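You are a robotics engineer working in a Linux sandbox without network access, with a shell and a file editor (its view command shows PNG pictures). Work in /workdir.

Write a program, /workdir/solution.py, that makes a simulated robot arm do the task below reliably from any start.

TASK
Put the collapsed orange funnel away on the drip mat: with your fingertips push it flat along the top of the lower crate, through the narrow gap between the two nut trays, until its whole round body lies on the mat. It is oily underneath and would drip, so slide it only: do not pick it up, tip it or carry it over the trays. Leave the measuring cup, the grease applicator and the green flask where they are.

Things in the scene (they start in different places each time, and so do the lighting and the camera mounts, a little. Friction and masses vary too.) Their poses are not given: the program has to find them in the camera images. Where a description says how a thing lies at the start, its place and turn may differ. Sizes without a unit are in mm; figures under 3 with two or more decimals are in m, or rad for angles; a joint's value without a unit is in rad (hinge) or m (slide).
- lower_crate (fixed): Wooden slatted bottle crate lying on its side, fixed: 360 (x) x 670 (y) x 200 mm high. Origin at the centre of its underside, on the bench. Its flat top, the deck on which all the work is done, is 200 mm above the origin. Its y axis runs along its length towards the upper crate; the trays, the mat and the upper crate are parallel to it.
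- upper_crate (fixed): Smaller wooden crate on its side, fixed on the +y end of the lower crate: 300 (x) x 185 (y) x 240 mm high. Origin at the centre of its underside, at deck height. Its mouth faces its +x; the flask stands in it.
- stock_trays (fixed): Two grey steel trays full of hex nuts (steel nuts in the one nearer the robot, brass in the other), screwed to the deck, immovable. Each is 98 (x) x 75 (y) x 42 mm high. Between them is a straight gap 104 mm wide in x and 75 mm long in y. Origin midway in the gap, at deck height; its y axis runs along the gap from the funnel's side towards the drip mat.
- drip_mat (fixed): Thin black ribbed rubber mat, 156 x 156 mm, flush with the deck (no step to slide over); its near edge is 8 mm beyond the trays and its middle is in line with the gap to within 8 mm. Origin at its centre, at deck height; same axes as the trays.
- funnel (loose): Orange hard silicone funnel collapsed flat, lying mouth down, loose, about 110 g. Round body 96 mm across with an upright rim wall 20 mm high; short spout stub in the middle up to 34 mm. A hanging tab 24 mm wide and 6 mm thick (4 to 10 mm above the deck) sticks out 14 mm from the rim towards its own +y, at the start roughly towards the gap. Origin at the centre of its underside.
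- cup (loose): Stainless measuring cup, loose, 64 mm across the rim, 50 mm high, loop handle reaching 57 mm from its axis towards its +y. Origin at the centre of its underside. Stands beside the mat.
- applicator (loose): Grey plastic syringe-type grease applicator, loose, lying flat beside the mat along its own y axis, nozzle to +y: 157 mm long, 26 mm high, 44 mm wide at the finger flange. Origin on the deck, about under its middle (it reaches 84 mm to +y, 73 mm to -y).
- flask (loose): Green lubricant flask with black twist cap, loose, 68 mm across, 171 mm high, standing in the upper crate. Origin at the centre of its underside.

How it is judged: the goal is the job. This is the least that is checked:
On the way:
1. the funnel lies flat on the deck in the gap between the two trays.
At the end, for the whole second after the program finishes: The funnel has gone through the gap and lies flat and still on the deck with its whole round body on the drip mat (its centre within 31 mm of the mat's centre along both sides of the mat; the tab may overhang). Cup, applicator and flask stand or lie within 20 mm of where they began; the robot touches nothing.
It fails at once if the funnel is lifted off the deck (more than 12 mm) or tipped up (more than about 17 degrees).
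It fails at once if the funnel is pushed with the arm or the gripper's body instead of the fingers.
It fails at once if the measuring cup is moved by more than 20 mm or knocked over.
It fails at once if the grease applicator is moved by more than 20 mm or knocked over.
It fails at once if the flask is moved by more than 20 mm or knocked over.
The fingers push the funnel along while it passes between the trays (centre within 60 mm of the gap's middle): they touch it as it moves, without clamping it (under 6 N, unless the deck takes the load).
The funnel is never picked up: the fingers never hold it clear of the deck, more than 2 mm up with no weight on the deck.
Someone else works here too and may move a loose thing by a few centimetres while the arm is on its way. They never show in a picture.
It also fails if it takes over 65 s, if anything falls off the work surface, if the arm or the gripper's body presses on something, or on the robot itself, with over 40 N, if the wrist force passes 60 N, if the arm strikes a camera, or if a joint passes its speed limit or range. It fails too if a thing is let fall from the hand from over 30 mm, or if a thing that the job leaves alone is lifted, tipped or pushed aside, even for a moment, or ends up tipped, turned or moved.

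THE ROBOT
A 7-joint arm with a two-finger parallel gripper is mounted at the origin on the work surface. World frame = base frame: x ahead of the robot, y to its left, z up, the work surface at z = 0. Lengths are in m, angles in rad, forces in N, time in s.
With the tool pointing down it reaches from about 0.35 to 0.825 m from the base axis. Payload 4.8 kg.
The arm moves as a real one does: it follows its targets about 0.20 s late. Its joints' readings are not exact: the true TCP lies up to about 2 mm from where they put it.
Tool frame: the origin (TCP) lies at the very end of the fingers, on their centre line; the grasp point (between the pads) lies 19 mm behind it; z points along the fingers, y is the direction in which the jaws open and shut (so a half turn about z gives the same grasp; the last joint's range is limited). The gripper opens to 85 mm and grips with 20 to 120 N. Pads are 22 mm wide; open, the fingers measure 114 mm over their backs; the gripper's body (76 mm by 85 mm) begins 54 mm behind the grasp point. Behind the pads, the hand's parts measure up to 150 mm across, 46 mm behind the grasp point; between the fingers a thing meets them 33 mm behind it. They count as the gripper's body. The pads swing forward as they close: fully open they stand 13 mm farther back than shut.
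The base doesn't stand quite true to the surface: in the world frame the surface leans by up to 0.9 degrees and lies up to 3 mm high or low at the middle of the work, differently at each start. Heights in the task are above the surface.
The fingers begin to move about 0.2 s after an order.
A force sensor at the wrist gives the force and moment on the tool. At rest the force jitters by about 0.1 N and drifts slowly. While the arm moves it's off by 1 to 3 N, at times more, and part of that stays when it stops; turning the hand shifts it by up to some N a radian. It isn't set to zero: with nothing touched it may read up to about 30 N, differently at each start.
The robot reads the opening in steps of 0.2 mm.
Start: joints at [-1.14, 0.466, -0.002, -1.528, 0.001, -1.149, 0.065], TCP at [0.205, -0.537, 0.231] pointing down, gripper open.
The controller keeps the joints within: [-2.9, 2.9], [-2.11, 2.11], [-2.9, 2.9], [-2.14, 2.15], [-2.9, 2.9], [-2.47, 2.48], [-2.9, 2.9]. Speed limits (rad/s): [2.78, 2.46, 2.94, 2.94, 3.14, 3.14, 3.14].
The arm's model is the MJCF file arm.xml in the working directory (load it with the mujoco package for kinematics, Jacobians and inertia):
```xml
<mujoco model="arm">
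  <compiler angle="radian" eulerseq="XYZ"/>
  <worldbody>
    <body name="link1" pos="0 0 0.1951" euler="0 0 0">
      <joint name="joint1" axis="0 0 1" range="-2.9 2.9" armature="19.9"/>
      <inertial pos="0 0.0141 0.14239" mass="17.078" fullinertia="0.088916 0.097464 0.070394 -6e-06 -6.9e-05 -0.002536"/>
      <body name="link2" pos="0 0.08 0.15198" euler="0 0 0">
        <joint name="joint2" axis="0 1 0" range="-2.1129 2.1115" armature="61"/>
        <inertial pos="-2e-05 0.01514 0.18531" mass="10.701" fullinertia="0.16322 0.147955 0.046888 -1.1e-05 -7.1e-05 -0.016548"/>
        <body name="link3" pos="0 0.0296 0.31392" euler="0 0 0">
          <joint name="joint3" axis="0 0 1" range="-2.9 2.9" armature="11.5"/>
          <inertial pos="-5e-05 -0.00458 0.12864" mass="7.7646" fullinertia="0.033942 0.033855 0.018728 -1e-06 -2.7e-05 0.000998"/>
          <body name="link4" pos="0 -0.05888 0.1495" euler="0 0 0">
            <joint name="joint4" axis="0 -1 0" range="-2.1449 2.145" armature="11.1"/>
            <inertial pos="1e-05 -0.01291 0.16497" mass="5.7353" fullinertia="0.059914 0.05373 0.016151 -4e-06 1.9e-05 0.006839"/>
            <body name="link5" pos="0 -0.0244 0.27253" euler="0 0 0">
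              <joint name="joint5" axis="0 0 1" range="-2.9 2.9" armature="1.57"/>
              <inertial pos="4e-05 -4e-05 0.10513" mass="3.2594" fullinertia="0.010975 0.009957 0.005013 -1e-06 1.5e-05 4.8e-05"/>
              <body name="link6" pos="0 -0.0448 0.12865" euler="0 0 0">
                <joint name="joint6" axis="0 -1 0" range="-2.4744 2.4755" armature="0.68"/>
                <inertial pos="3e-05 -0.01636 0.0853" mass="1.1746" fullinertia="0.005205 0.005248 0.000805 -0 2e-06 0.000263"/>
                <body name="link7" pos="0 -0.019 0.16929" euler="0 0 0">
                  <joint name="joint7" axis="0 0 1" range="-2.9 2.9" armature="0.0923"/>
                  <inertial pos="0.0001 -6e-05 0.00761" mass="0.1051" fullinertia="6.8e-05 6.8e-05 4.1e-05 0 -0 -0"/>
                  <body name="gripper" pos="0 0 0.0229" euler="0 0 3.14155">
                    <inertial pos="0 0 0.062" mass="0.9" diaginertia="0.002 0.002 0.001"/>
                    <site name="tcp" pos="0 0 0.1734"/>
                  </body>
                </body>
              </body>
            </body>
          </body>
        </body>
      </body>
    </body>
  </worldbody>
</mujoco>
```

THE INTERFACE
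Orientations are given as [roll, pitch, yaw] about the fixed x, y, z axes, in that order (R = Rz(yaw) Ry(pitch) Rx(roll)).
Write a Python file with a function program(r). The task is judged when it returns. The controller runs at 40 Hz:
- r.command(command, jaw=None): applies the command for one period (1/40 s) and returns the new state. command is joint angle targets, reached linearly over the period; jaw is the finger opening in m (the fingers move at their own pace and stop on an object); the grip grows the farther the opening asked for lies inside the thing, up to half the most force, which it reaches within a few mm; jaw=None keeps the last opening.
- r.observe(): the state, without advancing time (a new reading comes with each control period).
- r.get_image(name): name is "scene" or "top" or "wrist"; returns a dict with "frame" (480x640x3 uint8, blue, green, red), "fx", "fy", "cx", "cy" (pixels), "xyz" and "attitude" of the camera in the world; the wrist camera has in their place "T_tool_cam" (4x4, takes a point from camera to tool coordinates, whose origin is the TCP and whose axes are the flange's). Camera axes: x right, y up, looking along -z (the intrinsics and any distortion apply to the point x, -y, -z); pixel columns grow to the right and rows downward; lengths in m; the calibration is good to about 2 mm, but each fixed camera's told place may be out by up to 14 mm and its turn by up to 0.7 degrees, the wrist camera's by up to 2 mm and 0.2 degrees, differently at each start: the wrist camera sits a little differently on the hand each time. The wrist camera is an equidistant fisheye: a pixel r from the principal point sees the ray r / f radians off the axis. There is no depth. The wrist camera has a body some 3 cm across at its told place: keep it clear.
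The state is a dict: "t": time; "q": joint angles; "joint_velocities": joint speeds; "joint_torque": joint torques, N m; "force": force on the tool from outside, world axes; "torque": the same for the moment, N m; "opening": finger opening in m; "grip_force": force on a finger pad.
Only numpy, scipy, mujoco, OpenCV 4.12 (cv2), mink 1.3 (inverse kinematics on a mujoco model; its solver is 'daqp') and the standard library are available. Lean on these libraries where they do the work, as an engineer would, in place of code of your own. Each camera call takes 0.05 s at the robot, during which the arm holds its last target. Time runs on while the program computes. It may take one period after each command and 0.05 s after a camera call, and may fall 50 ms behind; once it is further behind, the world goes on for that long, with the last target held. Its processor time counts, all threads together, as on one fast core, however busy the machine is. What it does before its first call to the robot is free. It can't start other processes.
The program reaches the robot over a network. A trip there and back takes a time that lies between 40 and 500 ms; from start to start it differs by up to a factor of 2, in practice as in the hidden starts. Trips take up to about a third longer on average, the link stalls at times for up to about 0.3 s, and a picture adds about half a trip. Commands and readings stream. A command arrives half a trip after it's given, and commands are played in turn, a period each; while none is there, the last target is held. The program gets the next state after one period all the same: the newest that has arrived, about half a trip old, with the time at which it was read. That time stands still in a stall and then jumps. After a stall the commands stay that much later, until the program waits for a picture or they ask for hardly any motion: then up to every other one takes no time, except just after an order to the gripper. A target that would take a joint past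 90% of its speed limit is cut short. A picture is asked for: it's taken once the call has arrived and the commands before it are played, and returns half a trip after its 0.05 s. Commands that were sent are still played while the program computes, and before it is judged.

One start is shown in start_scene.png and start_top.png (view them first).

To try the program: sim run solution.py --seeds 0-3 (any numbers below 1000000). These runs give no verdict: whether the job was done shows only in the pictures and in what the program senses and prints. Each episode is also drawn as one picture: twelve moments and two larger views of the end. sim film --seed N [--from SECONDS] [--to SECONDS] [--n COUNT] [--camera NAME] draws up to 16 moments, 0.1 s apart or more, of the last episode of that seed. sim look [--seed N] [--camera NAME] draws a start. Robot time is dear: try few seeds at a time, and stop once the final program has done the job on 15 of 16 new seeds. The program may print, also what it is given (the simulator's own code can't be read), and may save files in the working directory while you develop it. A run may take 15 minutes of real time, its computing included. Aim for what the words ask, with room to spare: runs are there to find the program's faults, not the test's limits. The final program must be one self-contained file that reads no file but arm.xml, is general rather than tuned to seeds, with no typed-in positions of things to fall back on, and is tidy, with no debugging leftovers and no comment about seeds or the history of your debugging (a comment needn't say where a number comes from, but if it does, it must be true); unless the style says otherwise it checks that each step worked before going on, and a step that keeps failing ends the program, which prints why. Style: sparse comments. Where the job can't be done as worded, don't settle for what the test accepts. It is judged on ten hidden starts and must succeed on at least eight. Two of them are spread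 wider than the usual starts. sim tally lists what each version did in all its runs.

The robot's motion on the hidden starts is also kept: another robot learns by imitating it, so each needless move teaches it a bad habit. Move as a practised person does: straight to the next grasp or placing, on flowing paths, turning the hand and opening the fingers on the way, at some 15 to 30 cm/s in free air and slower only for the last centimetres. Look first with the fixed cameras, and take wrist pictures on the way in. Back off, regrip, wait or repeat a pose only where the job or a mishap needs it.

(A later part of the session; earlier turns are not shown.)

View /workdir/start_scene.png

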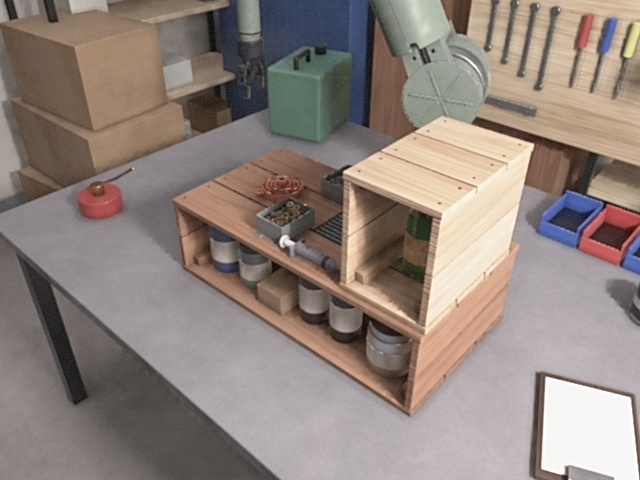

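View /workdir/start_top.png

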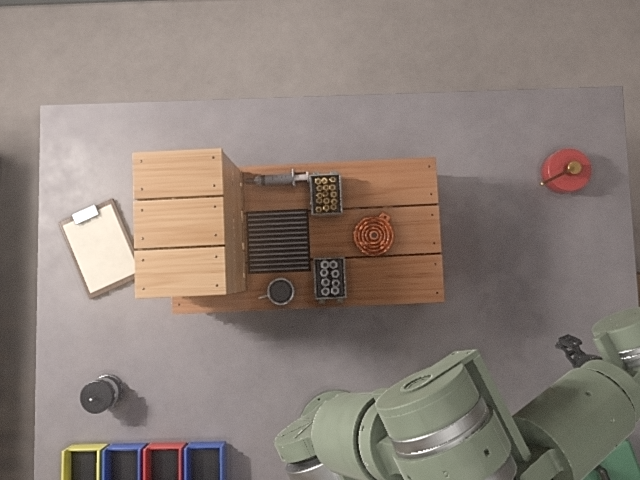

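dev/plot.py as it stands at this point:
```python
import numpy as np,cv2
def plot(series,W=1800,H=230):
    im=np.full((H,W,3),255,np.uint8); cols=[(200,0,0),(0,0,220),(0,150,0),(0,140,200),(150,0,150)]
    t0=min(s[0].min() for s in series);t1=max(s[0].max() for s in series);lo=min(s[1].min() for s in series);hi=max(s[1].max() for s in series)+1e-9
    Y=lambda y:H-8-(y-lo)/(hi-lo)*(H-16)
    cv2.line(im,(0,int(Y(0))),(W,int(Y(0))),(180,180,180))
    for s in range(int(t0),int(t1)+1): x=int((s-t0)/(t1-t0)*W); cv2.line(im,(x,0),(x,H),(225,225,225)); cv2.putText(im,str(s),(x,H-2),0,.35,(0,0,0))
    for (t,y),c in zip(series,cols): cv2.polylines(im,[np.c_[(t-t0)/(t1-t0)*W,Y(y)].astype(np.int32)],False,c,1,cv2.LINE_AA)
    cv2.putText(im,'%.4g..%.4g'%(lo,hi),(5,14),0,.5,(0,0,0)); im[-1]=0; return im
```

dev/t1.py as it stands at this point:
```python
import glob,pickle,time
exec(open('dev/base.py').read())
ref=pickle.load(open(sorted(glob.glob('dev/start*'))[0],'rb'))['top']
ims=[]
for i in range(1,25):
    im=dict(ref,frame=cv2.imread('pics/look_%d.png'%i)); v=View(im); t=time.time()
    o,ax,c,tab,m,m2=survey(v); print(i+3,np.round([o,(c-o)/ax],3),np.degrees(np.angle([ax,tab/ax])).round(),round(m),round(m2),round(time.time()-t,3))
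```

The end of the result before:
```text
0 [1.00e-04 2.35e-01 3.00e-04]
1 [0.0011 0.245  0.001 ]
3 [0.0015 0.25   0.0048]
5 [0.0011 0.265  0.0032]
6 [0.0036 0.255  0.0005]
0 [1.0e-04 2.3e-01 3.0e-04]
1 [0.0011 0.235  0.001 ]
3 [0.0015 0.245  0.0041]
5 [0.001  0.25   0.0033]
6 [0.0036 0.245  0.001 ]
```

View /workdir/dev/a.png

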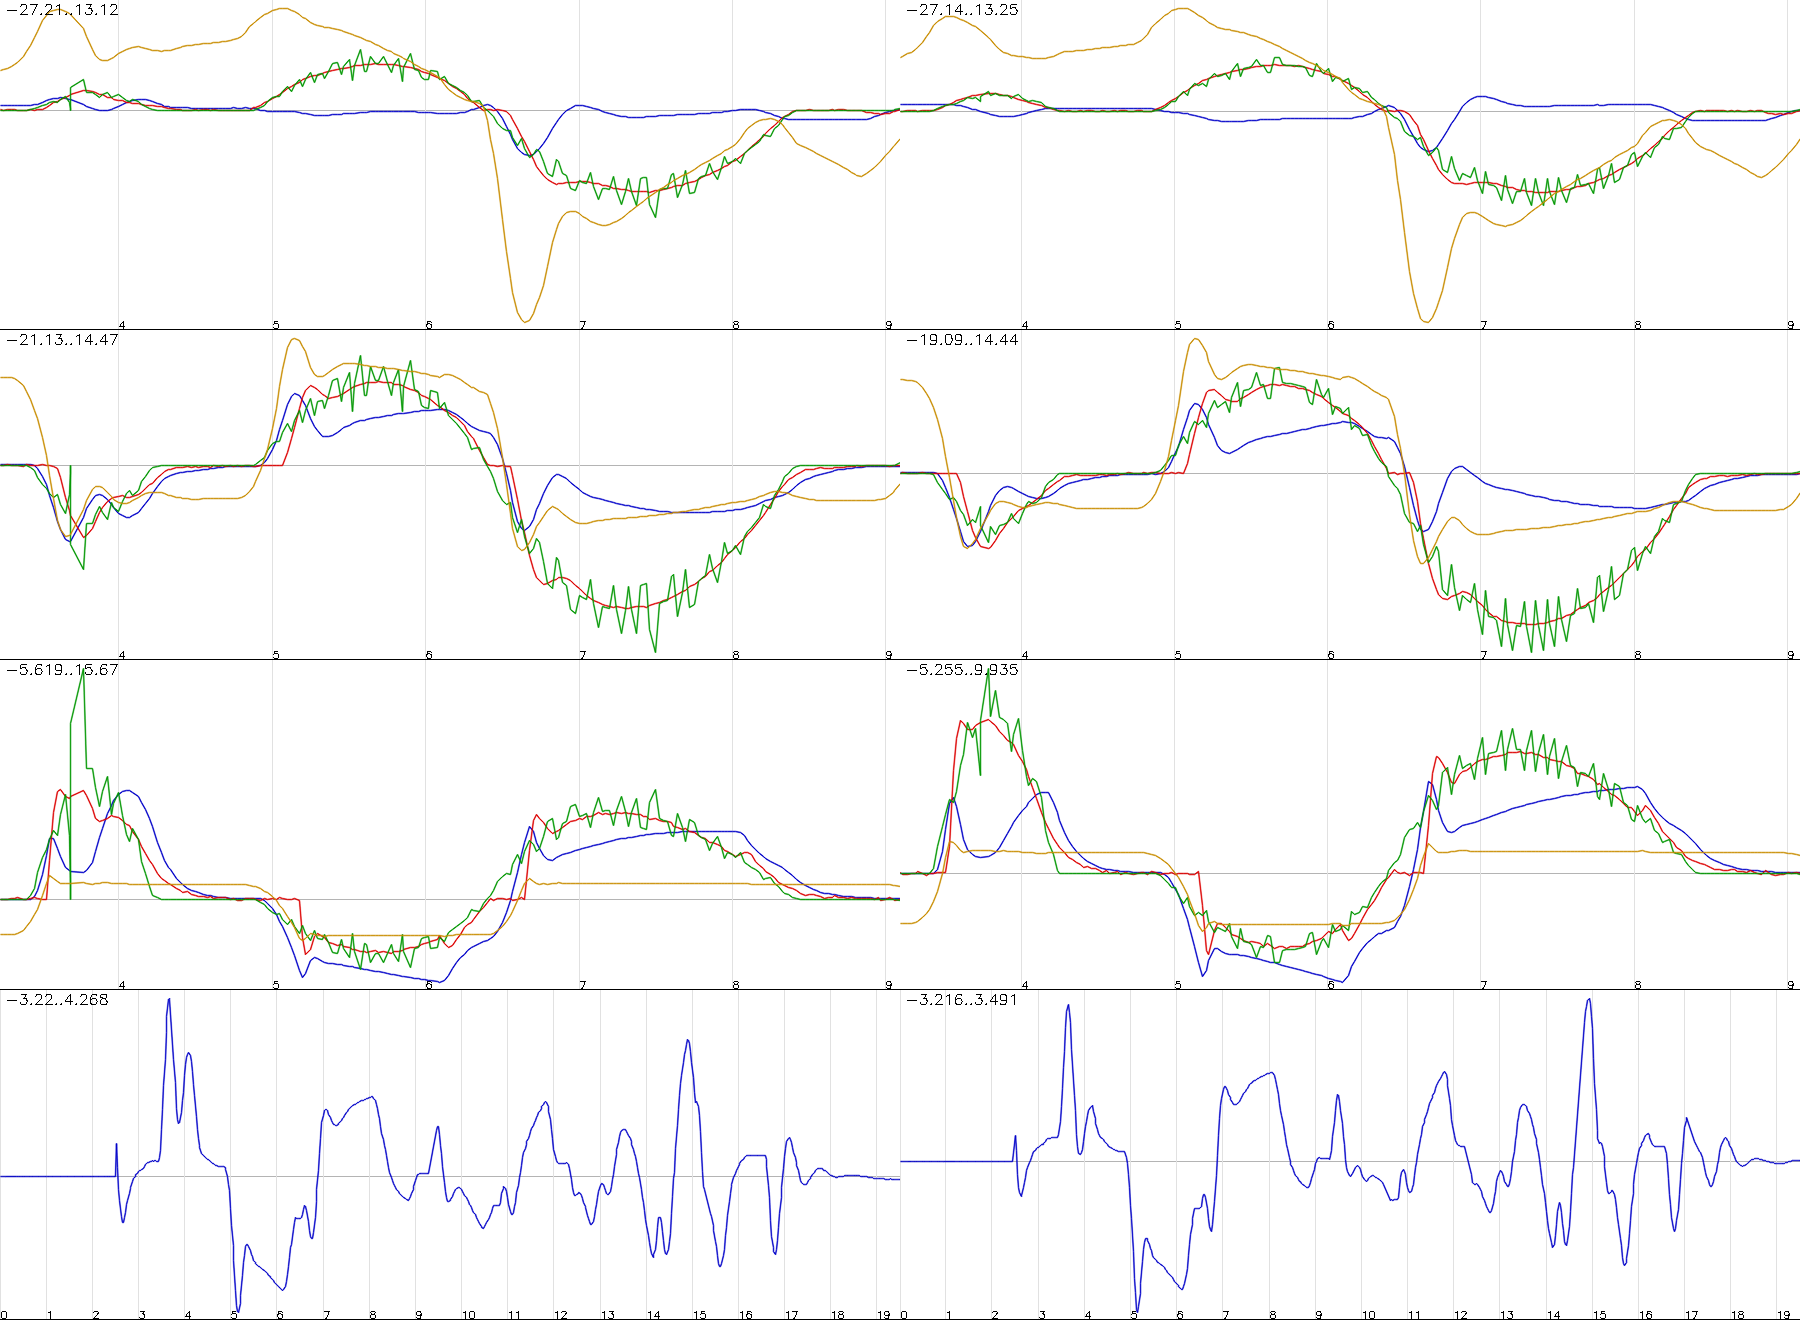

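```bash
cd /workdir; cat > dev/t3.py <<'E'
import pickle,glob,sys; sys.path.insert(0,'dev')
from plot import *
from scipy.ndimage import gaussian_filter1d as gf
np.set_printoptions(suppress=True,linewidth=200)
rows=[]
for f in sorted(glob.glob('dev/e2_*.pkl')):
    d=pickle.load(open(f,'rb')); J=d['J']; t=J[:,0]; n=np.arange(len(t))*.025
    # timing from joint 1: find the command index that joint 1 is at
    lags=np.arange(.15,.7,.002); C=np.array([(np.interp(t-l,n,J[:,1])-J[:,8]-.0003*np.tanh(J[:,15]/.01))**2 for l in lags])
    lag=lags[np.argmin(gf(C,8,axis=1),0)]
    w=(t>3.2)&(t<18.5)
    R=[plot([(t,lag)],W=900,H=250)]
    for j in (1,3,5):
        qc=np.interp(t-lag,n,J[:,1+j]); e=qc-J[:,8+j]
        v=np.interp(t-lag,n,np.gradient(J[:,1+j])/.025); a=np.interp(t-lag,n,gf(np.gradient(np.gradient(J[:,1+j])),2)/.025**2)
        ww=w&(np.abs(e)<.02)&((t<3.2)|(t>4.8))
        for v0 in (.01,.02,.04,.08):
            A=np.c_[v,a,np.tanh(v/v0),np.abs(np.tanh(v/v0))]; k=np.linalg.lstsq(A[ww],e[ww],rcond=None)[0]; print(j,v0,k.round(4),np.std((e-A@k)[ww]).round(5))
        R.append(plot([(t[ww],e[ww]*1000),(t[ww],(A@k)[ww]*1000)],W=900,H=300))
    rows.append(np.vstack(R))
cv2.imwrite('dev/a.png',np.hstack(rows))
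E
python dev/t3.py
```

View /workdir/dev/a.png

```text
1 0.01 [-0.0033 -0.0018  0.0011 -0.0015] 0.003
1 0.02 [-0.0054 -0.0018  0.0013 -0.0017] 0.00296
1 0.04 [-0.0097 -0.0018  0.0019 -0.0021] 0.0029
1 0.08 [-0.0175 -0.0018  0.0032 -0.0028] 0.00284
3 0.01 [ 0.002  -0.0063  0.0025 -0.0017] 0.00493
3 0.02 [ 0.0002 -0.0062  0.0028 -0.0019] 0.0049
3 0.04 [-0.0043 -0.0063  0.0037 -0.0023] 0.00481
3 0.08 [-0.0154 -0.0062  0.0062 -0.0032] 0.00465
5 0.01 [ 0.0229 -0.0109  0.0017  0.0009] 0.00234
5 0.02 [ 0.009  -0.0109  0.0027  0.0012] 0.00227
5 0.04 [-0.0222 -0.0109  0.0053  0.0019] 0.00218
5 0.08 [-0.095  -0.0109  0.0146  0.0029] 0.00215
1 0.01 [-0.0147 -0.0008  0.002  -0.0011] 0.00326
1 0.02 [-0.0177 -0.0008  0.0024 -0.0012] 0.00322
1 0.04 [-0.0253 -0.0007  0.0035 -0.0016] 0.00315
1 0.08 [-0.0428 -0.0006  0.0066 -0.0024] 0.00305
3 0.01 [-0.0088 -0.005   0.0037 -0.0012] 0.00545
3 0.02 [-0.0109 -0.005   0.0042 -0.0014] 0.0054
3 0.04 [-0.0168 -0.005   0.0054 -0.0017] 0.0053
3 0.08 [-0.0326 -0.0049  0.0091 -0.0028] 0.00506
5 0.01 [ 0.015  -0.0095  0.0022  0.0004] 0.0023
5 0.02 [-0.0015 -0.0094  0.0034  0.0007] 0.0022
5 0.04 [-0.0397 -0.0093  0.0068  0.0013] 0.00206
5 0.08 [-0.1276 -0.0093  0.0184  0.0022] 0.002
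```

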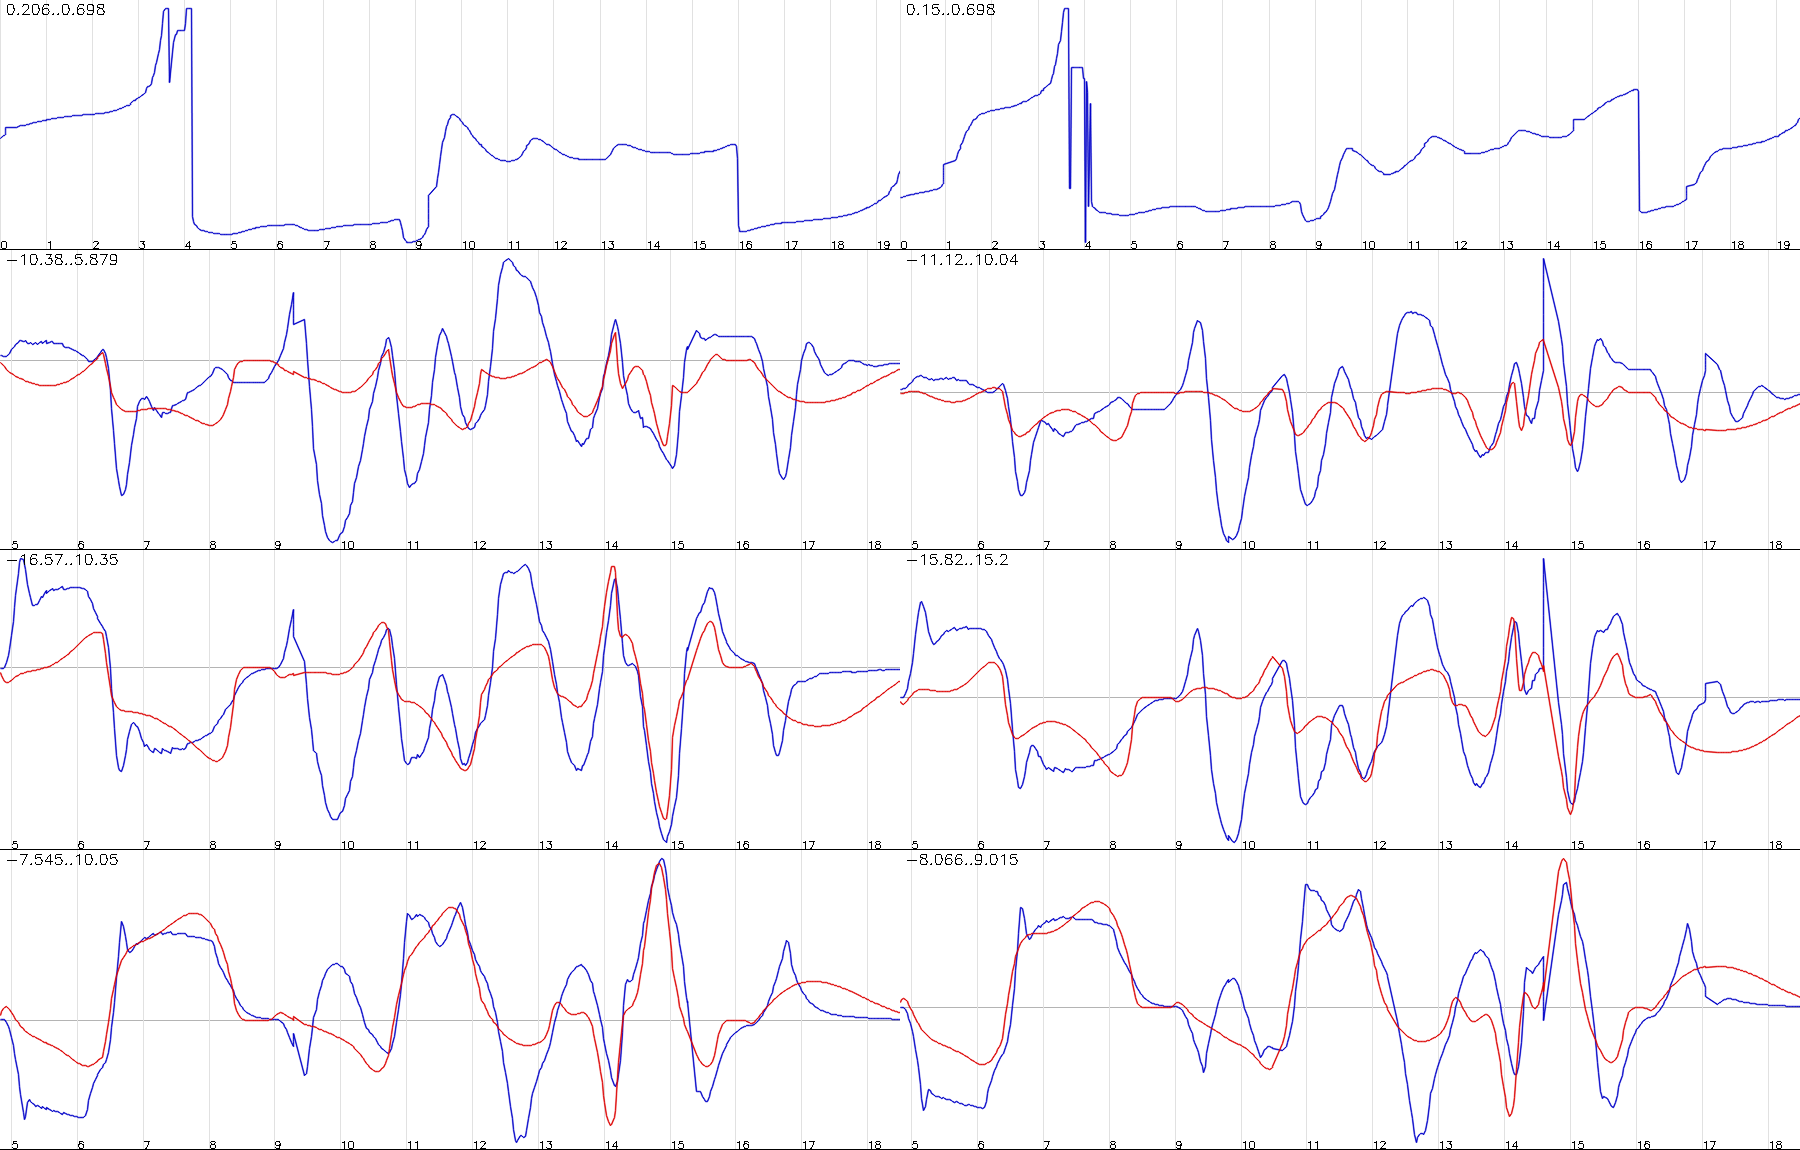

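```bash
cd /workdir; cat > solution.py <<'E'
"""Slide the funnel through the gap between the nut trays onto the drip mat.

The half-open fingertips cradle the rim and steer the funnel like a wheelbarrow, so that it
reaches the gap with its tab ahead or astern: with the tab abeam it is wider than the gap.

Planar points are complex numbers. The deck frame has its origin in the middle of the gap,
its real axis towards the mat and its imaginary axis to the left.
"""
from collections import deque, namedtuple

import cv2
import mink
import mujoco
import numpy as np
from scipy.interpolate import BPoly
from scipy.ndimage import gaussian_filter1d
from scipy.optimize import least_squares
from scipy.spatial.transform import Rotation

cv2.setNumThreads(1)

DT = 1 / 40
DECK_Z, DECK_HALF_WIDTH, DECK_END = 0.2, 0.18, -0.275
TRAY_MID, TRAY_HALF, TRAY_Z = 0.101j, 0.0375 + 0.049j, 0.042
MAT_MID, MAT_HALF = 0.1235, 0.078
RIM, RIM_Z, TAB_Z = 0.048, 0.019, 0.010
TAB_CORNERS = np.array([0.062 + 0.012j, 0.062 - 0.012j])

JAW = 0.048
TIP_SETBACK = 0.003
NEST = np.sqrt(RIM**2 - (JAW / 2) ** 2) + 0.011  # from the TCP to the cradled funnel's centre
FINGER_CORNERS = np.array([a + b for a in (-0.011, 0.011) for b in (0.024j, 0.041j, -0.024j, -0.041j)])
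HAND_IN_PICTURE = np.array([(40, 480), (160, 343), (222, 336), (248, 290), (293, 290), (295, 408), (380, 408),
                            (382, 290), (422, 290), (454, 332), (505, 341), (635, 465), (635, 480)])

HOVER, STANDOFF, MOUTH = 0.065, 0.010, -0.085
FREE_SPEED, PUSH_SPEED, TOUCH_SPEED = 0.30, 0.08, 0.04


class Failure(Exception):
    pass


def grid(half, step):
    nx, ny = round(half.real / step), round(half.imag / step)
    return step * (np.arange(-nx, nx + 1) + 1j * np.arange(-ny, ny + 1)[:, None])


def ease(u):
    u = np.clip(u, 0, 1)
    return u * u * (3 - 2 * u)


def tray_distance(p):
    a = np.abs(p.real) - TRAY_HALF.real
    b = np.abs(np.abs(p.imag) - TRAY_MID.imag) - TRAY_HALF.imag
    return np.hypot(np.maximum(a, 0), np.maximum(b, 0)) + np.minimum(np.maximum(a, b), 0)


# Seeing

class View:
    """A picture as red minus green: high on the funnel, middling on wood, nil on trays, mat and bench."""

    def __init__(self, image, tool=None):
        self.image, self.fisheye = image, tool is not None
        self.red = image["frame"][..., 2].astype(np.float32) - image["frame"][..., 1]
        if self.fisheye:
            pose = tool @ image["T_tool_cam"]
            self.rot, self.pos = pose[:3, :3], pose[:3, 3]
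            self.red[cv2.fillPoly(np.zeros(self.red.shape, np.uint8), [HAND_IN_PICTURE], 1) > 0] = np.nan
        else:
            self.rot, self.pos = Rotation.from_euler("xyz", image["attitude"]).as_matrix(), np.array(image["xyz"])
        self.xy, self.z = complex(*self.pos[:2]), self.pos[2]

    def sample(self, xy, z):
        """Values at a 2-D array of world points, NaN where unseen."""
        p = (np.stack(np.broadcast_arrays(xy.real, xy.imag, z), -1) - self.pos) @ self.rot
        x, y, depth = p[..., 0], -p[..., 1], -p[..., 2]
        r = np.hypot(x, y) + 1e-9
        k = np.arctan2(r, depth) / r if self.fisheye else 1 / depth
        u = np.float32(x * k * self.image["fx"] + self.image["cx"])
        v = np.float32(y * k * self.image["fy"] + self.image["cy"])
        return cv2.remap(self.red, u, v, cv2.INTER_LINEAR, borderValue=np.nan)


X, Y, YAW, Z, SLOPE_X, SLOPE_Y, MAT_Y, DECK_Y, END_X, FUNNEL_X, FUNNEL_Y = range(11)
TRAY, MAT_FRONT, MAT_SIDE, DECK_SIDE, DECK_FRONT, FUNNEL = range(6)


class Scene:
    """The deck and the funnel on it, fitted to the edges in each picture, with a running covariance."""

    def __init__(self, top):
        self.p = np.zeros(11)
        self.p[[Z, END_X]] = DECK_Z, DECK_END
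        self.cov = np.diag([0.01, 0.01, 0.03, 0.01, 0.005, 0.005, 0.006, 0.03, 0.02, 0.01, 0.01]) ** 2
        self.tab = None
        self.find_gap(top)
        self.search(top, [DECK_SIDE], 0.05j, [END_X, DECK_Y])
        self.search(top, [DECK_FRONT], 0.04 + 0j, [END_X, DECK_Y])
        self.p[FUNNEL_X] = -0.16
        self.search(top, [FUNNEL], 0.12 + 0.16j, [FUNNEL_X, FUNNEL_Y])
        if not self.fit(top) or not self.find_tab(top):
            raise Failure("the top camera does not show the funnel and its tab")
        self.p[[Z, SLOPE_X, SLOPE_Y]] = DECK_Z, 0, 0
        self.loosen([X, Y, YAW, Z, SLOPE_X, SLOPE_Y], [0.02, 0.02, 0.01, 0.004, 0.008, 0.008], afresh=True)
        self.registered = False

    @property
    def funnel(self):
        return complex(*self.p[[FUNNEL_X, FUNNEL_Y]])

    @funnel.setter
    def funnel(self, centre):
        self.p[[FUNNEL_X, FUNNEL_Y]] = centre.real, centre.imag

    def world(self, point, height=0.0, p=None):
        p = self.p if p is None else p
        return (complex(p[X], p[Y]) + point * np.exp(1j * p[YAW]),
                p[Z] + p[SLOPE_X] * point.real + p[SLOPE_Y] * point.imag + height)

    def local(self, xy):
        return (xy - complex(self.p[X], self.p[Y])) * np.exp(-1j * self.p[YAW])

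    def loosen(self, which, sigma, afresh=False):
        if afresh:
            self.cov[which, :] = self.cov[:, which] = 0
        self.cov[which, which] += np.square(sigma)

    def find_gap(self, top):
        area, patch = 0.55 + grid(0.44 + 0.52j, 0.006), grid(0.23 + 0.23j, 0.006)
        wood = np.clip(np.nan_to_num(top.sample(area, DECK_Z + 0.02)), 0, 30)
        best, half = 0, len(patch) // 2
        for yaw in np.radians(np.arange(57, 124, 3)):
            q = patch * np.exp(-1j * yaw)
            dull = (tray_distance(q) < 0) | ((np.abs(q.real - MAT_MID) < MAT_HALF) & (np.abs(q.imag) < MAT_HALF))
            bare = ~dull & (np.abs(q.real) < 0.2) & (np.abs(q.imag) < 0.15)
            template = np.float32(bare / bare.sum() - dull / dull.sum())
            _, score, _, (i, j) = cv2.minMaxLoc(cv2.matchTemplate(wood, template, cv2.TM_CCORR))
            if score > best:
                best, origin = score, area[j + half, i + half]
                self.p[[X, Y, YAW]] = origin.real, origin.imag, yaw
        if best < 8:
            raise Failure("the top camera does not show the trays and the mat")

    @staticmethod
    def offsets(p):
        return np.array([0, 0, 1j * p[MAT_Y], 1j * p[DECK_Y], p[END_X], complex(p[FUNNEL_X], p[FUNNEL_Y])])

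    def outline(self, view):
        """Visible outline points: their kinds, places, heights and normals towards the duller side."""
        eye, u = self.local(view.xy), np.linspace(-1, 1, 20)
        ring = np.exp(2j * np.pi * np.arange(72) / 72)
        parts = [(FUNNEL, RIM * ring, ring), (MAT_FRONT, MAT_MID - MAT_HALF + 0.06j * u, 1),
                 (DECK_FRONT, 0.14j * u, -1)]
        for side in (1, -1):
            mid, (length, width) = side * TRAY_MID, (TRAY_HALF.real, TRAY_HALF.imag)
            parts += [(TRAY, mid - length + 0.85j * width * u, 1), (TRAY, mid + length + 0.85j * width * u, -1),
                      (TRAY, mid - 1j * side * width + 0.85 * length * u, 1j * side),
                      (MAT_SIDE, MAT_MID - 0.02 + 0.05 * u + 1j * side * MAT_HALF, -1j * side),
                      (DECK_SIDE, -0.16 + 0.09 * u + 1j * side * DECK_HALF_WIDTH, 1j * side)]
        kind, base, normal = (np.concatenate(a) for a in zip(*(np.broadcast_arrays(*part) for part in parts)))
        point = base + self.offsets(self.p)[kind]
        facing = ((eye - point) / normal).real > 0
        height = np.select([(kind == TRAY) & facing, (kind == FUNNEL) & ~facing], [TRAY_Z, RIM_Z], 0.0)
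        rise = np.linspace(0, TRAY_Z, 8)[:, None]
        ray = point + (eye - point) * np.maximum(rise - height, 0) / (view.z - self.p[Z] - height)
        hidden = (kind != TRAY) & (tray_distance(ray) < 0.003).any(0)
        hidden |= (kind != FUNNEL) & (np.abs(ray[:5] - self.funnel) < RIM + 0.008).any(0)
        hidden |= np.isin(kind, [DECK_SIDE, DECK_FRONT]) & (((eye - point) / normal).real > 0.1 * (view.z - DECK_Z) ** 2)
        if self.tab is not None:
            hidden |= (kind == FUNNEL) & (np.abs(np.angle(normal * np.exp(-1j * self.tab))) < 0.35)
        return kind[~hidden], base[~hidden], height[~hidden], normal[~hidden]

    def search(self, view, kinds, reach, which):
        """Shift the given parts to where their outlines show the most contrast."""
        kind, base, height, normal = self.outline(view)
        pick = np.flatnonzero(np.isin(kind, kinds))[::2]
        shifts = grid(reach, 0.004).reshape(-1, 1)
        point = base[pick] + self.offsets(self.p)[kind[pick]] + shifts
        bright, dull = (view.sample(*self.world(point + d * normal[pick], height[pick])) for d in (-0.0035, 0.0035))
        shift = shifts[np.argmax(np.nansum(np.clip(bright - dull, -35, 35), 1)), 0]
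        if X in which:
            shift *= np.exp(1j * self.p[YAW])
        self.p[which] += shift.real, shift.imag

    def edges(self, view, reach):
        """The outline points whose edge shows within reach, with where it shows."""
        kind, base, height, normal = self.outline(view)
        point, d = base + self.offsets(self.p)[kind], np.linspace(-reach, reach, 41)
        profile = view.sample(*self.world(point[:, None] + normal[:, None] * d, height[:, None]))
        whole = np.isfinite(profile).all(1)
        fall = -gaussian_filter1d(np.nan_to_num(profile), 3, axis=1, order=1, mode="nearest")
        peak = fall.argmax(1)
        weight = np.maximum(fall - 0.7 * fall.max(1, keepdims=True), 0) * (np.abs(np.arange(41) - peak[:, None]) < 8)
        contrast = profile[:, :12].mean(1) - profile[:, -12:].mean(1)
        found = whole & (contrast > 7) & (np.abs(peak - 20) < 16)
        seen = point[found] + normal[found] * (weight[found] @ d) / weight[found].sum(1)
        return kind[found], base[found], height[found], normal[found], *self.world(seen, height[found])

    def fit(self, view):
        """Refine everything on one picture; true if the funnel's rim was found in it."""
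        prior, root = self.p.copy(), np.linalg.cholesky(np.linalg.inv(self.cov)).T
        pixel = (view.z - DECK_Z) / view.image["fx"]
        for reach in (0.006 + 3 * pixel, 0.003 + 3 * pixel, 0.003 + 2 * pixel):
            kind, base, height, normal, seen, seen_z = self.edges(view, reach)

            def misfit(p):
                xy, z = self.world(base + self.offsets(p)[kind], height, p)
                hit = view.xy + (seen - view.xy) * (view.z - z) / (view.z - seen_z)
                return ((hit - xy) / (normal * np.exp(1j * p[YAW]))).real / pixel

            def residuals(p):
                return np.r_[np.arctan(misfit(p)) / 2, root @ (p - prior)]

            result = least_squares(residuals, self.p, x_scale=0.001, max_nfev=8, ftol=1e-3)
            self.p = result.x
        self.cov = np.linalg.inv(result.jac.T @ result.jac)
        good = np.abs(misfit(self.p)) < 2.5
        self.rim_points, self.deck_points = (good & (kind == FUNNEL)).sum(), (good & (kind != FUNNEL)).sum()
        return self.rim_points >= 25

    def find_tab(self, view):
        angles = np.radians(np.arange(360))
        turn = np.exp(1j * angles)[:, None]

        def level(points):
            return view.sample(*self.world(self.funnel + turn * np.ravel(points), TAB_Z)).mean(1)

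        along = np.array([0.055, 0.057, 0.059])[:, None]
        on = [level(along + 1j * side * np.array([0.007, 0.009])) for side in (1, -1)]
        off = [level(along + 1j * side * np.array([0.016, 0.018])) for side in (1, -1)]
        score = gaussian_filter1d(np.nan_to_num(np.minimum(on[0] - off[0], on[1] - off[1])), 2, mode="wrap")
        self.tab_score = score.max()
        if score.max() < 8:
            return False
        self.tab = np.angle(turn[score.argmax(), 0])
        return True

    def update(self, view, reach):
        """Take in a wrist picture, seeking the funnel within reach of where it is expected."""
        if not self.registered:
            self.search(view, [TRAY, MAT_FRONT, MAT_SIDE, DECK_SIDE, DECK_FRONT], 0.04 + 0.04j, [X, Y])
        self.loosen([X, Y, YAW, Z], [0.001, 0.001, 0.002, 0.0005])
        self.loosen([FUNNEL_X, FUNNEL_Y], 0.005, afresh=True)
        if reach:
            self.search(view, [FUNNEL], reach * (1 + 1j), [FUNNEL_X, FUNNEL_Y])
        found = self.fit(view)
        self.registered = self.registered or self.deck_points >= 25
        return self.find_tab(view) and found and self.registered


# Planning

Push = namedtuple("Push", "centre heading tab astride flaw cost")

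SAMPLES, DEGREE = 32, 6
BASIS = BPoly(np.eye(DEGREE + 1)[:, None], [0, 1])(np.linspace(0, 1, SAMPLES))
PATH_END = -0.055
SLIP = 0.45  # sideways travel per unit of forward travel that keeps the rim on both fingertips
PIVOTS = (0.034, 0.046)  # a sideways push turns the funnel about a point this far beyond its centre
RIM_FRICTIONS = (0.45, 0.9)
TAB_WINDOW = np.radians(24)
TAB_PLAY = np.radians(6)


def plan_push(centre, tab, astride, deck_y, max_heading=np.inf, heading=None):
    """A curve of funnel centres and hand headings that ends on the gap's axis.

    Astride the tab the fingers turn the funnel by it; otherwise only by friction on the rim.
    """
    astern = np.angle(-np.exp(1j * tab))
    if astride and heading is None:
        heading = astern - np.clip(astern, -TAB_PLAY, TAB_PLAY)
    u = np.linspace(0, 1, DEGREE + 1)
    line = centre + (PATH_END - centre) * u
    first = np.clip(tab, -0.6, 0.6) if heading is None else heading
    guess = np.stack([line.real, line.imag * (u < 0.8), first * np.maximum(1 - 1.5 * u, 0)])
    free = np.zeros(guess.shape, bool)
    free[0, 1:-1] = free[1:, 1:-2] = True
    free[2, 0] = heading is None
    scale = np.array([0.01, 0.01, 0.2])[np.nonzero(free)[0]]
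    rim_room = min(0.0065, tray_distance(centre) - RIM)

    def evaluate(batch):
        control = np.tile(guess, (len(batch), 1, 1))
        control[:, free] = batch * scale
        x, y, psi = np.moveaxis(control @ BASIS.T, 1, 0)
        path, ahead, turn = x + 1j * y, np.exp(1j * psi), np.diff(psi)
        move = np.diff(path) * np.exp(-1j * (psi[:, 1:] - turn / 2))
        hand = path - NEST * ahead
        fingers = hand[..., None] + ahead[..., None] * FINGER_CORNERS
        excess = [rim_room + RIM - tray_distance(path), 0.006 - tray_distance(fingers).min(-1),
                  min(DECK_END + 0.04, centre.real - 0.005) - x,
                  np.abs(y - deck_y) - max(DECK_HALF_WIDTH - RIM, abs(centre.imag - deck_y) + 0.005),
                  0.05 * (psi - max_heading)]
        for pivot, friction in zip(PIVOTS, RIM_FRICTIONS):
            most = friction * np.maximum(move.real, 1e-6) / pivot
            spin = turn if astride else most * np.tanh(turn / most)
            tabs = tab + np.cumsum(np.pad(spin, ((0, 0), (1, 0))), 1)
            corners = path[..., None] + np.exp(1j * tabs)[..., None] * TAB_CORNERS
            excess += [4 * (np.abs(move.imag + pivot * spin) - SLIP * move.real), 0.004 - tray_distance(corners).min(-1)]
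            if not astride:
                excess.append(0.04 * (np.abs(tabs[:, -1:]) - TAB_WINDOW))
        steps = np.hstack([np.diff(hand.real), np.diff(hand.imag), 0.04 * turn])
        bends = np.hstack([np.diff(a, 2) for a in (hand.real, hand.imag, 0.06 * psi)])
        return np.maximum(np.hstack(excess), 0), np.hstack([0.3 * steps, 2 * bends]), path, psi, tabs

    def residuals(batch):
        excess, effort = evaluate(batch)[:2]
        return 1e3 * np.hstack([3 * excess, effort])

    def jacobian(v):
        rows = residuals(np.vstack([v, v + 1e-4 * np.eye(len(v))]))
        return (rows[1:] - rows[0]).T / 1e-4

    result = least_squares(lambda v: residuals(v[None])[0], guess[free] / scale, jacobian, ftol=1e-3, max_nfev=40)
    excess, _, path, psi, tabs = (a[0] for a in evaluate(result.x[None]))
    return Push(path, psi, tabs, astride, excess.max(), result.cost)


def camera_ahead_limit(scene):
    """The farthest left the hand can head with its camera leading, by the last joint's range."""
    return np.angle(scene.world(scene.funnel - 0.04)[0]) + 2.8 - scene.p[YAW]


def choose_push(scene):
    pushes = [plan_push(scene.funnel, scene.tab, True, scene.p[DECK_Y])] if abs(scene.tab) > 0.3 else []
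    if abs(scene.tab) < 1.3:
        pushes.append(plan_push(scene.funnel, scene.tab, False, scene.p[DECK_Y], camera_ahead_limit(scene) - 0.05))
    return min(pushes, key=lambda push: push.cost)


# Moving

class Arm:
    """Streams poses (x, y, z, yaw) of the hand, fingers down."""

    FRICTION_LEAD = np.array([0, 0.001, 0, 0.006, 0, 0.005, 0])

    def __init__(self, robot, model):
        self.robot, self.state = robot, robot.observe()
        self.target, self.measured = mink.Configuration(model, self.state["q"]), mink.Configuration(model)
        self.reach = mink.FrameTask("tcp", "site", position_cost=1.0, orientation_cost=0.3)
        self.posture = mink.PostureTask(model, cost=[0, 0, 0.02, 0, 0.02, 0, 0])
        self.posture.set_target(np.zeros(7))
        self.limits = [mink.ConfigurationLimit(model)]
        tool = self.tool()
        self.pose = np.r_[tool[:3, 3], np.arctan2(tool[1, 0], tool[0, 0])]

    def tool(self, ago=0.0):
        self.measured.update(self.state["q"] - ago * self.state["joint_velocities"])
        return self.measured.get_transform_frame_to_world("tcp", "site").as_matrix()

    def step(self, pose):
        before = self.target.q.copy()
        down = mink.SO3.from_rpy_radians(np.pi, 0.0, pose[3])
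        self.reach.set_target(mink.SE3.from_rotation_and_translation(down, pose[:3]))
        for _ in range(2):
            change = mink.solve_ik(self.target, [self.reach, self.posture], 1.0, "daqp", 1e-6, limits=self.limits)
            self.target.integrate_inplace(change, 1.0)
        lead = self.FRICTION_LEAD * np.tanh((self.target.q - before) / DT / 0.04)
        self.state, self.pose = self.robot.command(self.target.q + lead, JAW), np.array(pose)

    def follow(self, poses, speed, guarded=False):
        """Run through the poses from rest to rest; false if a guarded move met something firm."""
        speed = np.broadcast_to(speed, len(poses))
        poses, speed = np.vstack([self.pose, poses]), np.r_[0, speed[:-1], 0]
        change = np.diff(poses, axis=0)
        pace = np.maximum(speed[1:], speed[:-1])
        length = np.hypot(np.linalg.norm(change[:, :3], axis=1), change[:, 3] * pace / 2.2) + 1e-9
        for i in range(1, len(speed)):
            speed[i] = min(speed[i], np.sqrt(speed[i - 1] ** 2 + 1.2 * length[i - 1]))
        for i in range(len(speed) - 2, -1, -1):
            speed[i] = min(speed[i], np.sqrt(speed[i + 1] ** 2 + 1.2 * length[i]))
        times = np.r_[0, np.cumsum(2 * length / (speed[1:] + speed[:-1]))]
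        ticks = np.arange(-2 * DT, times[-1] + 3 * DT, DT)
        stream = gaussian_filter1d([np.interp(ticks, times, a) for a in poses.T], 2, mode="nearest").T
        recent, lift = deque([self.state["force"]] * 30, 30), 0.0
        for pose in [*stream, poses[-1]]:
            self.step(pose + [0, 0, lift, 0])
            recent.append(self.state["force"])
            load = recent[-1] - recent[0]
            if guarded and np.linalg.norm(load) > 20:
                self.step(np.r_[self.tool(ago=0.15)[:3, 3], pose[3]])
                return False
            if guarded and load[2] > 5:
                lift = min(lift + 0.0002, 0.004)
        return True

    def look(self):
        for _ in range(30):
            if np.linalg.norm(self.tool()[:3] - self.tool(ago=0.1)[:3], axis=1).max() < 0.02 and \
                    np.linalg.norm(self.tool()[:3, 3] - self.tool(ago=0.1)[:3, 3]) < 0.002:
                break
            self.step(self.pose)
        image = self.robot.get_image("wrist")
        self.state = self.robot.observe()
        return View(image, self.tool(ago=0.08))


class Job:
    def __init__(self, robot, model):
        self.arm = Arm(robot, model)
        self.scene = Scene(View(robot.get_image("top")))
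        self.flip = 0.0

    def poses(self, centre, heading, height, standoff=0.0):
        """Hand poses that cradle a funnel at each centre, with the fingertips this high above the deck."""
        xy, z = self.scene.world(centre - (NEST + standoff) * np.exp(1j * heading), height - TIP_SETBACK)
        return np.stack(np.broadcast_arrays(xy.real, xy.imag, z, self.scene.p[YAW] + heading - self.flip), -1)

    @staticmethod
    def tip_height(push, centre):
        low = 0.0045 if push.astride else 0.009
        return low + (0.009 - low) * ease((centre.real - MOUTH) / 0.06)

    def face(self, push):
        self.flip = np.pi if push.heading.max() > camera_ahead_limit(self.scene) else 0.0

    def fly_over(self, push, height=HOVER):
        self.face(push)
        start, goal = self.arm.pose, self.poses(push.centre[0], push.heading[0], height, STANDOFF)
        u = np.linspace(0, 1, 60)[1:, None]
        arch = 0.14 * np.linalg.norm((goal - start)[:2]) * 4 * u * (1 - u)
        self.arm.follow(start + (goal - start) * u + arch * [0, 0, 1, 0], FREE_SPEED)

    def spot(self):
        """Come over the place where the push begins and plan it from a close view."""
        for attempt in range(3):
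            self.fly_over(choose_push(self.scene), HOVER + 0.04 * attempt)
            if self.scene.update(self.arm.look(), 0.07):
                return
        raise Failure("the wrist camera does not find the funnel and its tab")

    def line_up(self, push):
        """Come down behind the funnel and steer it to the mouth of the gap; returns the last index reached."""
        self.face(push)
        start, height = self.arm.pose, self.tip_height(push, push.centre)
        u = np.linspace(0, 1, 40)[1:]
        descent = self.poses(push.centre[0], push.heading[0], height[0], STANDOFF * (1 - ease((u - 0.75) / 0.25)))
        away = start - descent[0]
        descent += away * (1 - ease(u / 0.45))[:, None] * [1, 1, 0, 1]
        drop = 1 - np.interp(u, [0, 0.4, 0.7, 0.8, 0.9], [0, 0.35, 0.9, 0.98, 1])
        descent[:, 2] += away[2] * drop
        last = max(np.flatnonzero(push.centre.real < MOUTH), default=0)
        curve = self.poses(push.centre, push.heading, height)[1:last + 1]
        speed = np.r_[np.interp(u, [0.35, 0.75], [0.18, TOUCH_SPEED]), np.full(len(curve), PUSH_SPEED)]
        return last if self.arm.follow(np.vstack([descent, curve]), speed, guarded=True) else None

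    def check_lined_up(self, push, last):
        """The rest of the curve if the funnel lies in the fingers and will fit the gap."""
        scene, heading = self.scene, push.heading[last]
        scene.funnel, scene.tab = push.centre[last], np.angle(np.exp(1j * push.tab[last]))
        view = self.arm.look()
        if self.flip:
            seen = scene.find_tab(view)  # the hand hides all but the tab from a trailing camera
        else:
            seen = scene.update(view, 0.02)
        nest = scene.local(complex(*self.arm.pose[:2])) + NEST * np.exp(1j * heading)
        slack = abs(scene.funnel - nest)
        final_tab = scene.tab - heading
        if not seen or slack > 0.008 or abs(np.sin(final_tab)) > np.sin(np.radians(38)):
            return None
        fade = np.linspace(1, 0, SAMPLES - last)
        return push.centre[last:] + (nest - push.centre[last]) * (1 - ease(1 - fade)), push.heading[last:]

    def push_through(self, push, centre, heading):
        u = np.linspace(0, 1, 40)[1:]
        run = centre[-1] + (MAT_MID - centre[-1]).real * u
        run += 1j * self.scene.p[MAT_Y] * ease((run.real - 0.09) / (MAT_MID - 0.09)) / 2
        centre, heading = np.r_[centre, run], np.r_[heading, 0 * u]
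        speed = np.interp(centre.real, [-0.04, 0.0], [0.06, PUSH_SPEED])
        done = self.arm.follow(self.poses(centre, heading, self.tip_height(push, centre)), speed, guarded=True)
        self.scene.funnel = centre[-1]
        return done

    def withdraw(self):
        start, u = self.arm.pose, np.linspace(0, 1, 25)[1:]
        back = -0.014 * np.exp(1j * (start[3] + self.flip)) * ease(u / 0.5)
        up = (self.scene.p[Z] + HOVER - start[2]) * u**3
        self.arm.follow(start + np.c_[back.real, back.imag, up, 0 * u], np.interp(u, [0.3, 0.7], [0.06, 0.2]))

    def on_mat(self):
        miss = self.scene.funnel - complex(MAT_MID, self.scene.p[MAT_Y])
        return max(abs(miss.real), abs(miss.imag)) < MAT_HALF - RIM - 0.005

    def run(self):
        self.spot()
        for _ in range(4):
            push = choose_push(self.scene)
            if push.flaw > 0.004:
                raise Failure("there is no room to line the funnel up with the gap")
            last = self.line_up(push)
            rest = None if last is None else self.check_lined_up(push, last)
            if rest is not None:
                self.push_through(push, *rest)
            self.withdraw()
            if not self.scene.update(self.arm.look(), 0.05):
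                self.spot()
            if self.on_mat():
                return
        raise Failure("the funnel would not go through the gap")


def program(r):
    model = mujoco.MjModel.from_xml_path("arm.xml")
    try:
        Job(r, model).run()
        print("The funnel is on the mat.")
    except Failure as why:
        print(f"Stopped: {why}.")
E
cat > dev/t4.py <<'E'
import glob,pickle,time,sys
sys.path.insert(0,'.'); from solution import *
np.set_printoptions(suppress=True,linewidth=200)
ref=pickle.load(open(sorted(glob.glob('dev/start*'))[0],'rb'))['top']
for i in range(1,25):
    t=time.time(); s=Scene(View(dict(ref,frame=cv2.imread('pics/look_%d.png'%i)))); t1=time.time()
    p=choose_push(s)
    print(i+3,(s.p*1000).round(1),round(np.degrees(s.tab)),s.rim_points,s.deck_points,round(s.tab_score),'| %.2f %.2f'%(t1-t,time.time()-t1),p.astride,'%.1f %.0f'%(p.flaw*1e3,p.cost),np.degrees(p.heading[0]).round())
for f in sorted(glob.glob('dev/e1_*.pkl')):
  d=pickle.load(open(f,'rb'))
  for order in ([0],[1],[2],[1,2,3,4]):
    s=Scene(View(d['top'])); print((s.p*1000).round(1),np.degrees(s.tab))
    for k in order:
        t=time.time(); ok=s.update(View(*d['pics'][k]),.07); L=d['log']; tz=s.world(s.local(complex(*L[-30,5:7])))[1]
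        print('  ',k,ok,(s.p*1000).round(1),np.degrees(s.tab).round(),s.rim_points,s.deck_points,round(s.tab_score),'touch %.1f'%((L[-30,7]-tz)*1e3),(np.sqrt(np.diag(s.cov))[:6]*1e3).round(1),round(time.time()-t,3))
E
OPENBLAS_NUM_THREADS=1 python dev/t4.py
```

```text
4 [ 528.7 -106.4 1454.9  200.     0.     0.     1.5   10.7 -278.3 -197.9   -6.9] -101 71 237 13 | 0.06 0.01 True 0.1 129 73.0
5 [ 480.8   79.1 1542.7  200.     0.     0.     3.    -7.8 -277.6 -209.3  -74.2] -95 68 229 17 | 0.05 0.01 True 0.1 77 79.0
6 [ 516.3   77.8 1550.5  200.     0.     0.     7.6    5.1 -278.2 -196.   -40.3] -72 72 228 11 | 0.05 0.03 True 0.1 170 102.0
7 [ 450.4  -36.1 1488.4  200.     0.     0.     4.     8.3 -279.6 -129.6  -52.2] 161 72 235 14 | 0.05 0.01 True 0.5 149 -13.0
8 [ 465.9   20.8 1658.5  200.     0.     0.     5.9   -7.8 -276.4 -139.    43.7] 95 72 233 14 | 0.05 0.01 True 0.1 62 -79.0
9 [ 427.  -142.6 1706.3  200.     0.     0.     4.8  -11.2 -275.7 -209.2   67.7] 98 72 235 15 | 0.05 0.01 True 0.1 73 -76.0
10 [ 466.3 -134.4 1459.3  200.     0.     0.    -0.9   -2.3 -275.  -162.4  -34.9] -102 70 234 12 | 0.04 0.01 True 0.1 65 72.0
11 [ 403.    -4.  1459.6  200.     0.     0.    -3.3   10.  -278.  -201.2  -95.8] -67 68 232 18 | 0.04 0.03 True 0.1 138 107.0
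12 [ 564.8  -93.5 1493.5  200.     0.     0.     5.7   10.9 -275.5 -203.5   47.8] 73 70 240 14 | 0.05 0.04 True 0.1 163 -101.0
13 [ 431.8   59.1 1535.2  200.     0.     0.     4.5    8.4 -276.9 -146.8  -52.7] 156 72 229 11 | 0.05 0.01 True 0.3 101 -18.0
14 [ 516.3   27.2 1680.9  200.     0.     0.    -2.    -0.9 -276.7 -204.4  104.1] 91 72 235 15 | 0.05 0.01 True 0.1 78 -83.0
15 [ 447.2  -69.1 1445.2  200.     0.     0.    -0.3    0.3 -277.  -196.9  -23.7] -147 71 239 14 | 0.04 0.00 True 0.0 32 27.0
16 [ 602.4  -13.9 1571.4  200.     0.     0.     5.1   -8.7 -278.5 -127.8   79.1] 37 70 238 19 | 0.05 0.03 True 0.1 182 -137.0
17 [ 579.5  -75.7 1537.   200.     0.     0.     5.9    5.1 -277.  -146.1  -32.7] 38 68 222 21 | 0.04 0.02 False 0.0 16 14.0
18 [ 548.5   66.9 1441.   200.     0.     0.    -5.4   -0.3 -277.6 -172.8   14.5] -89 70 226 16 | 0.05 0.01 True 0.3 238 85.0
19 [ 531.8   15.9 1465.4  200.     0.     0.     2.3   -2.7 -276.8 -156.1  -81. ] -108 72 227 13 | 0.05 0.01 True 0.0 42 66.0
20 [ 562.6   45.8 1605.3  200.     0.     0.     3.3    5.6 -275.4 -149.2   -9.4] 51 69 227 14 | 0.05 0.03 False 0.0 14 29.0
21 [ 498.4  -77.3 1492.3  200.     0.     0.    -5.2   12.5 -274.9 -187.2   17.4] 104 71 238 14 | 0.04 0.01 True 0.1 95 -70.0
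22 [ 556.1  -90.1 1651.9  200.     0.     0.     1.8   -8.1 -279.6 -161.1   74.9] 78 68 238 15 | 0.05 0.02 True 0.1 88 -96.0
23 [ 473.   -98.9 1457.2  200.     0.     0.     7.     5.3 -275.2 -138.7  -61.7] 80 71 236 18 | 0.05 0.01 True 0.8 629 -94.0
24 [ 558.3 -132.5 1573.9  200.     0.     0.    -6.     7.3 -276.7 -205.5  -21.8] -79 70 234 13 | 0.05 0.01 True 0.2 185 95.0
25 [ 531.2  -11.9 1581.9  200.     0.     0.     3.2   -7.8 -276.4 -152.7   84.7] -72 69 234 19 | 0.05 0.04 False 0.0 41 -54.0
26 [ 612.4  -11.6 1637.   200.     0.     0.    -6.9    1.8 -275.6 -135.2  -32.1] -55 70 234 14 | 0.05 0.02 True 0.2 193 119.0
Traceback (most recent call last):
  File "/workdir/dev/t4.py", line 6, in <module>
    t=time.time(); s=Scene(View(dict(ref,frame=cv2.imread('pics/look_%d.png'%i)))); t1=time.time()
                     ~~~~~^^^^^^^^^^^^^^^^^^^^^^^^^^^^^^^^^^^^^^^^^^^^^^^^^^^^^^^^
  File "/workdir/solution.py", line 105, in __init__
    raise Failure("the top camera does not show the funnel and its tab")
solution.Failure: the top camera does not show the funnel and its tab
```

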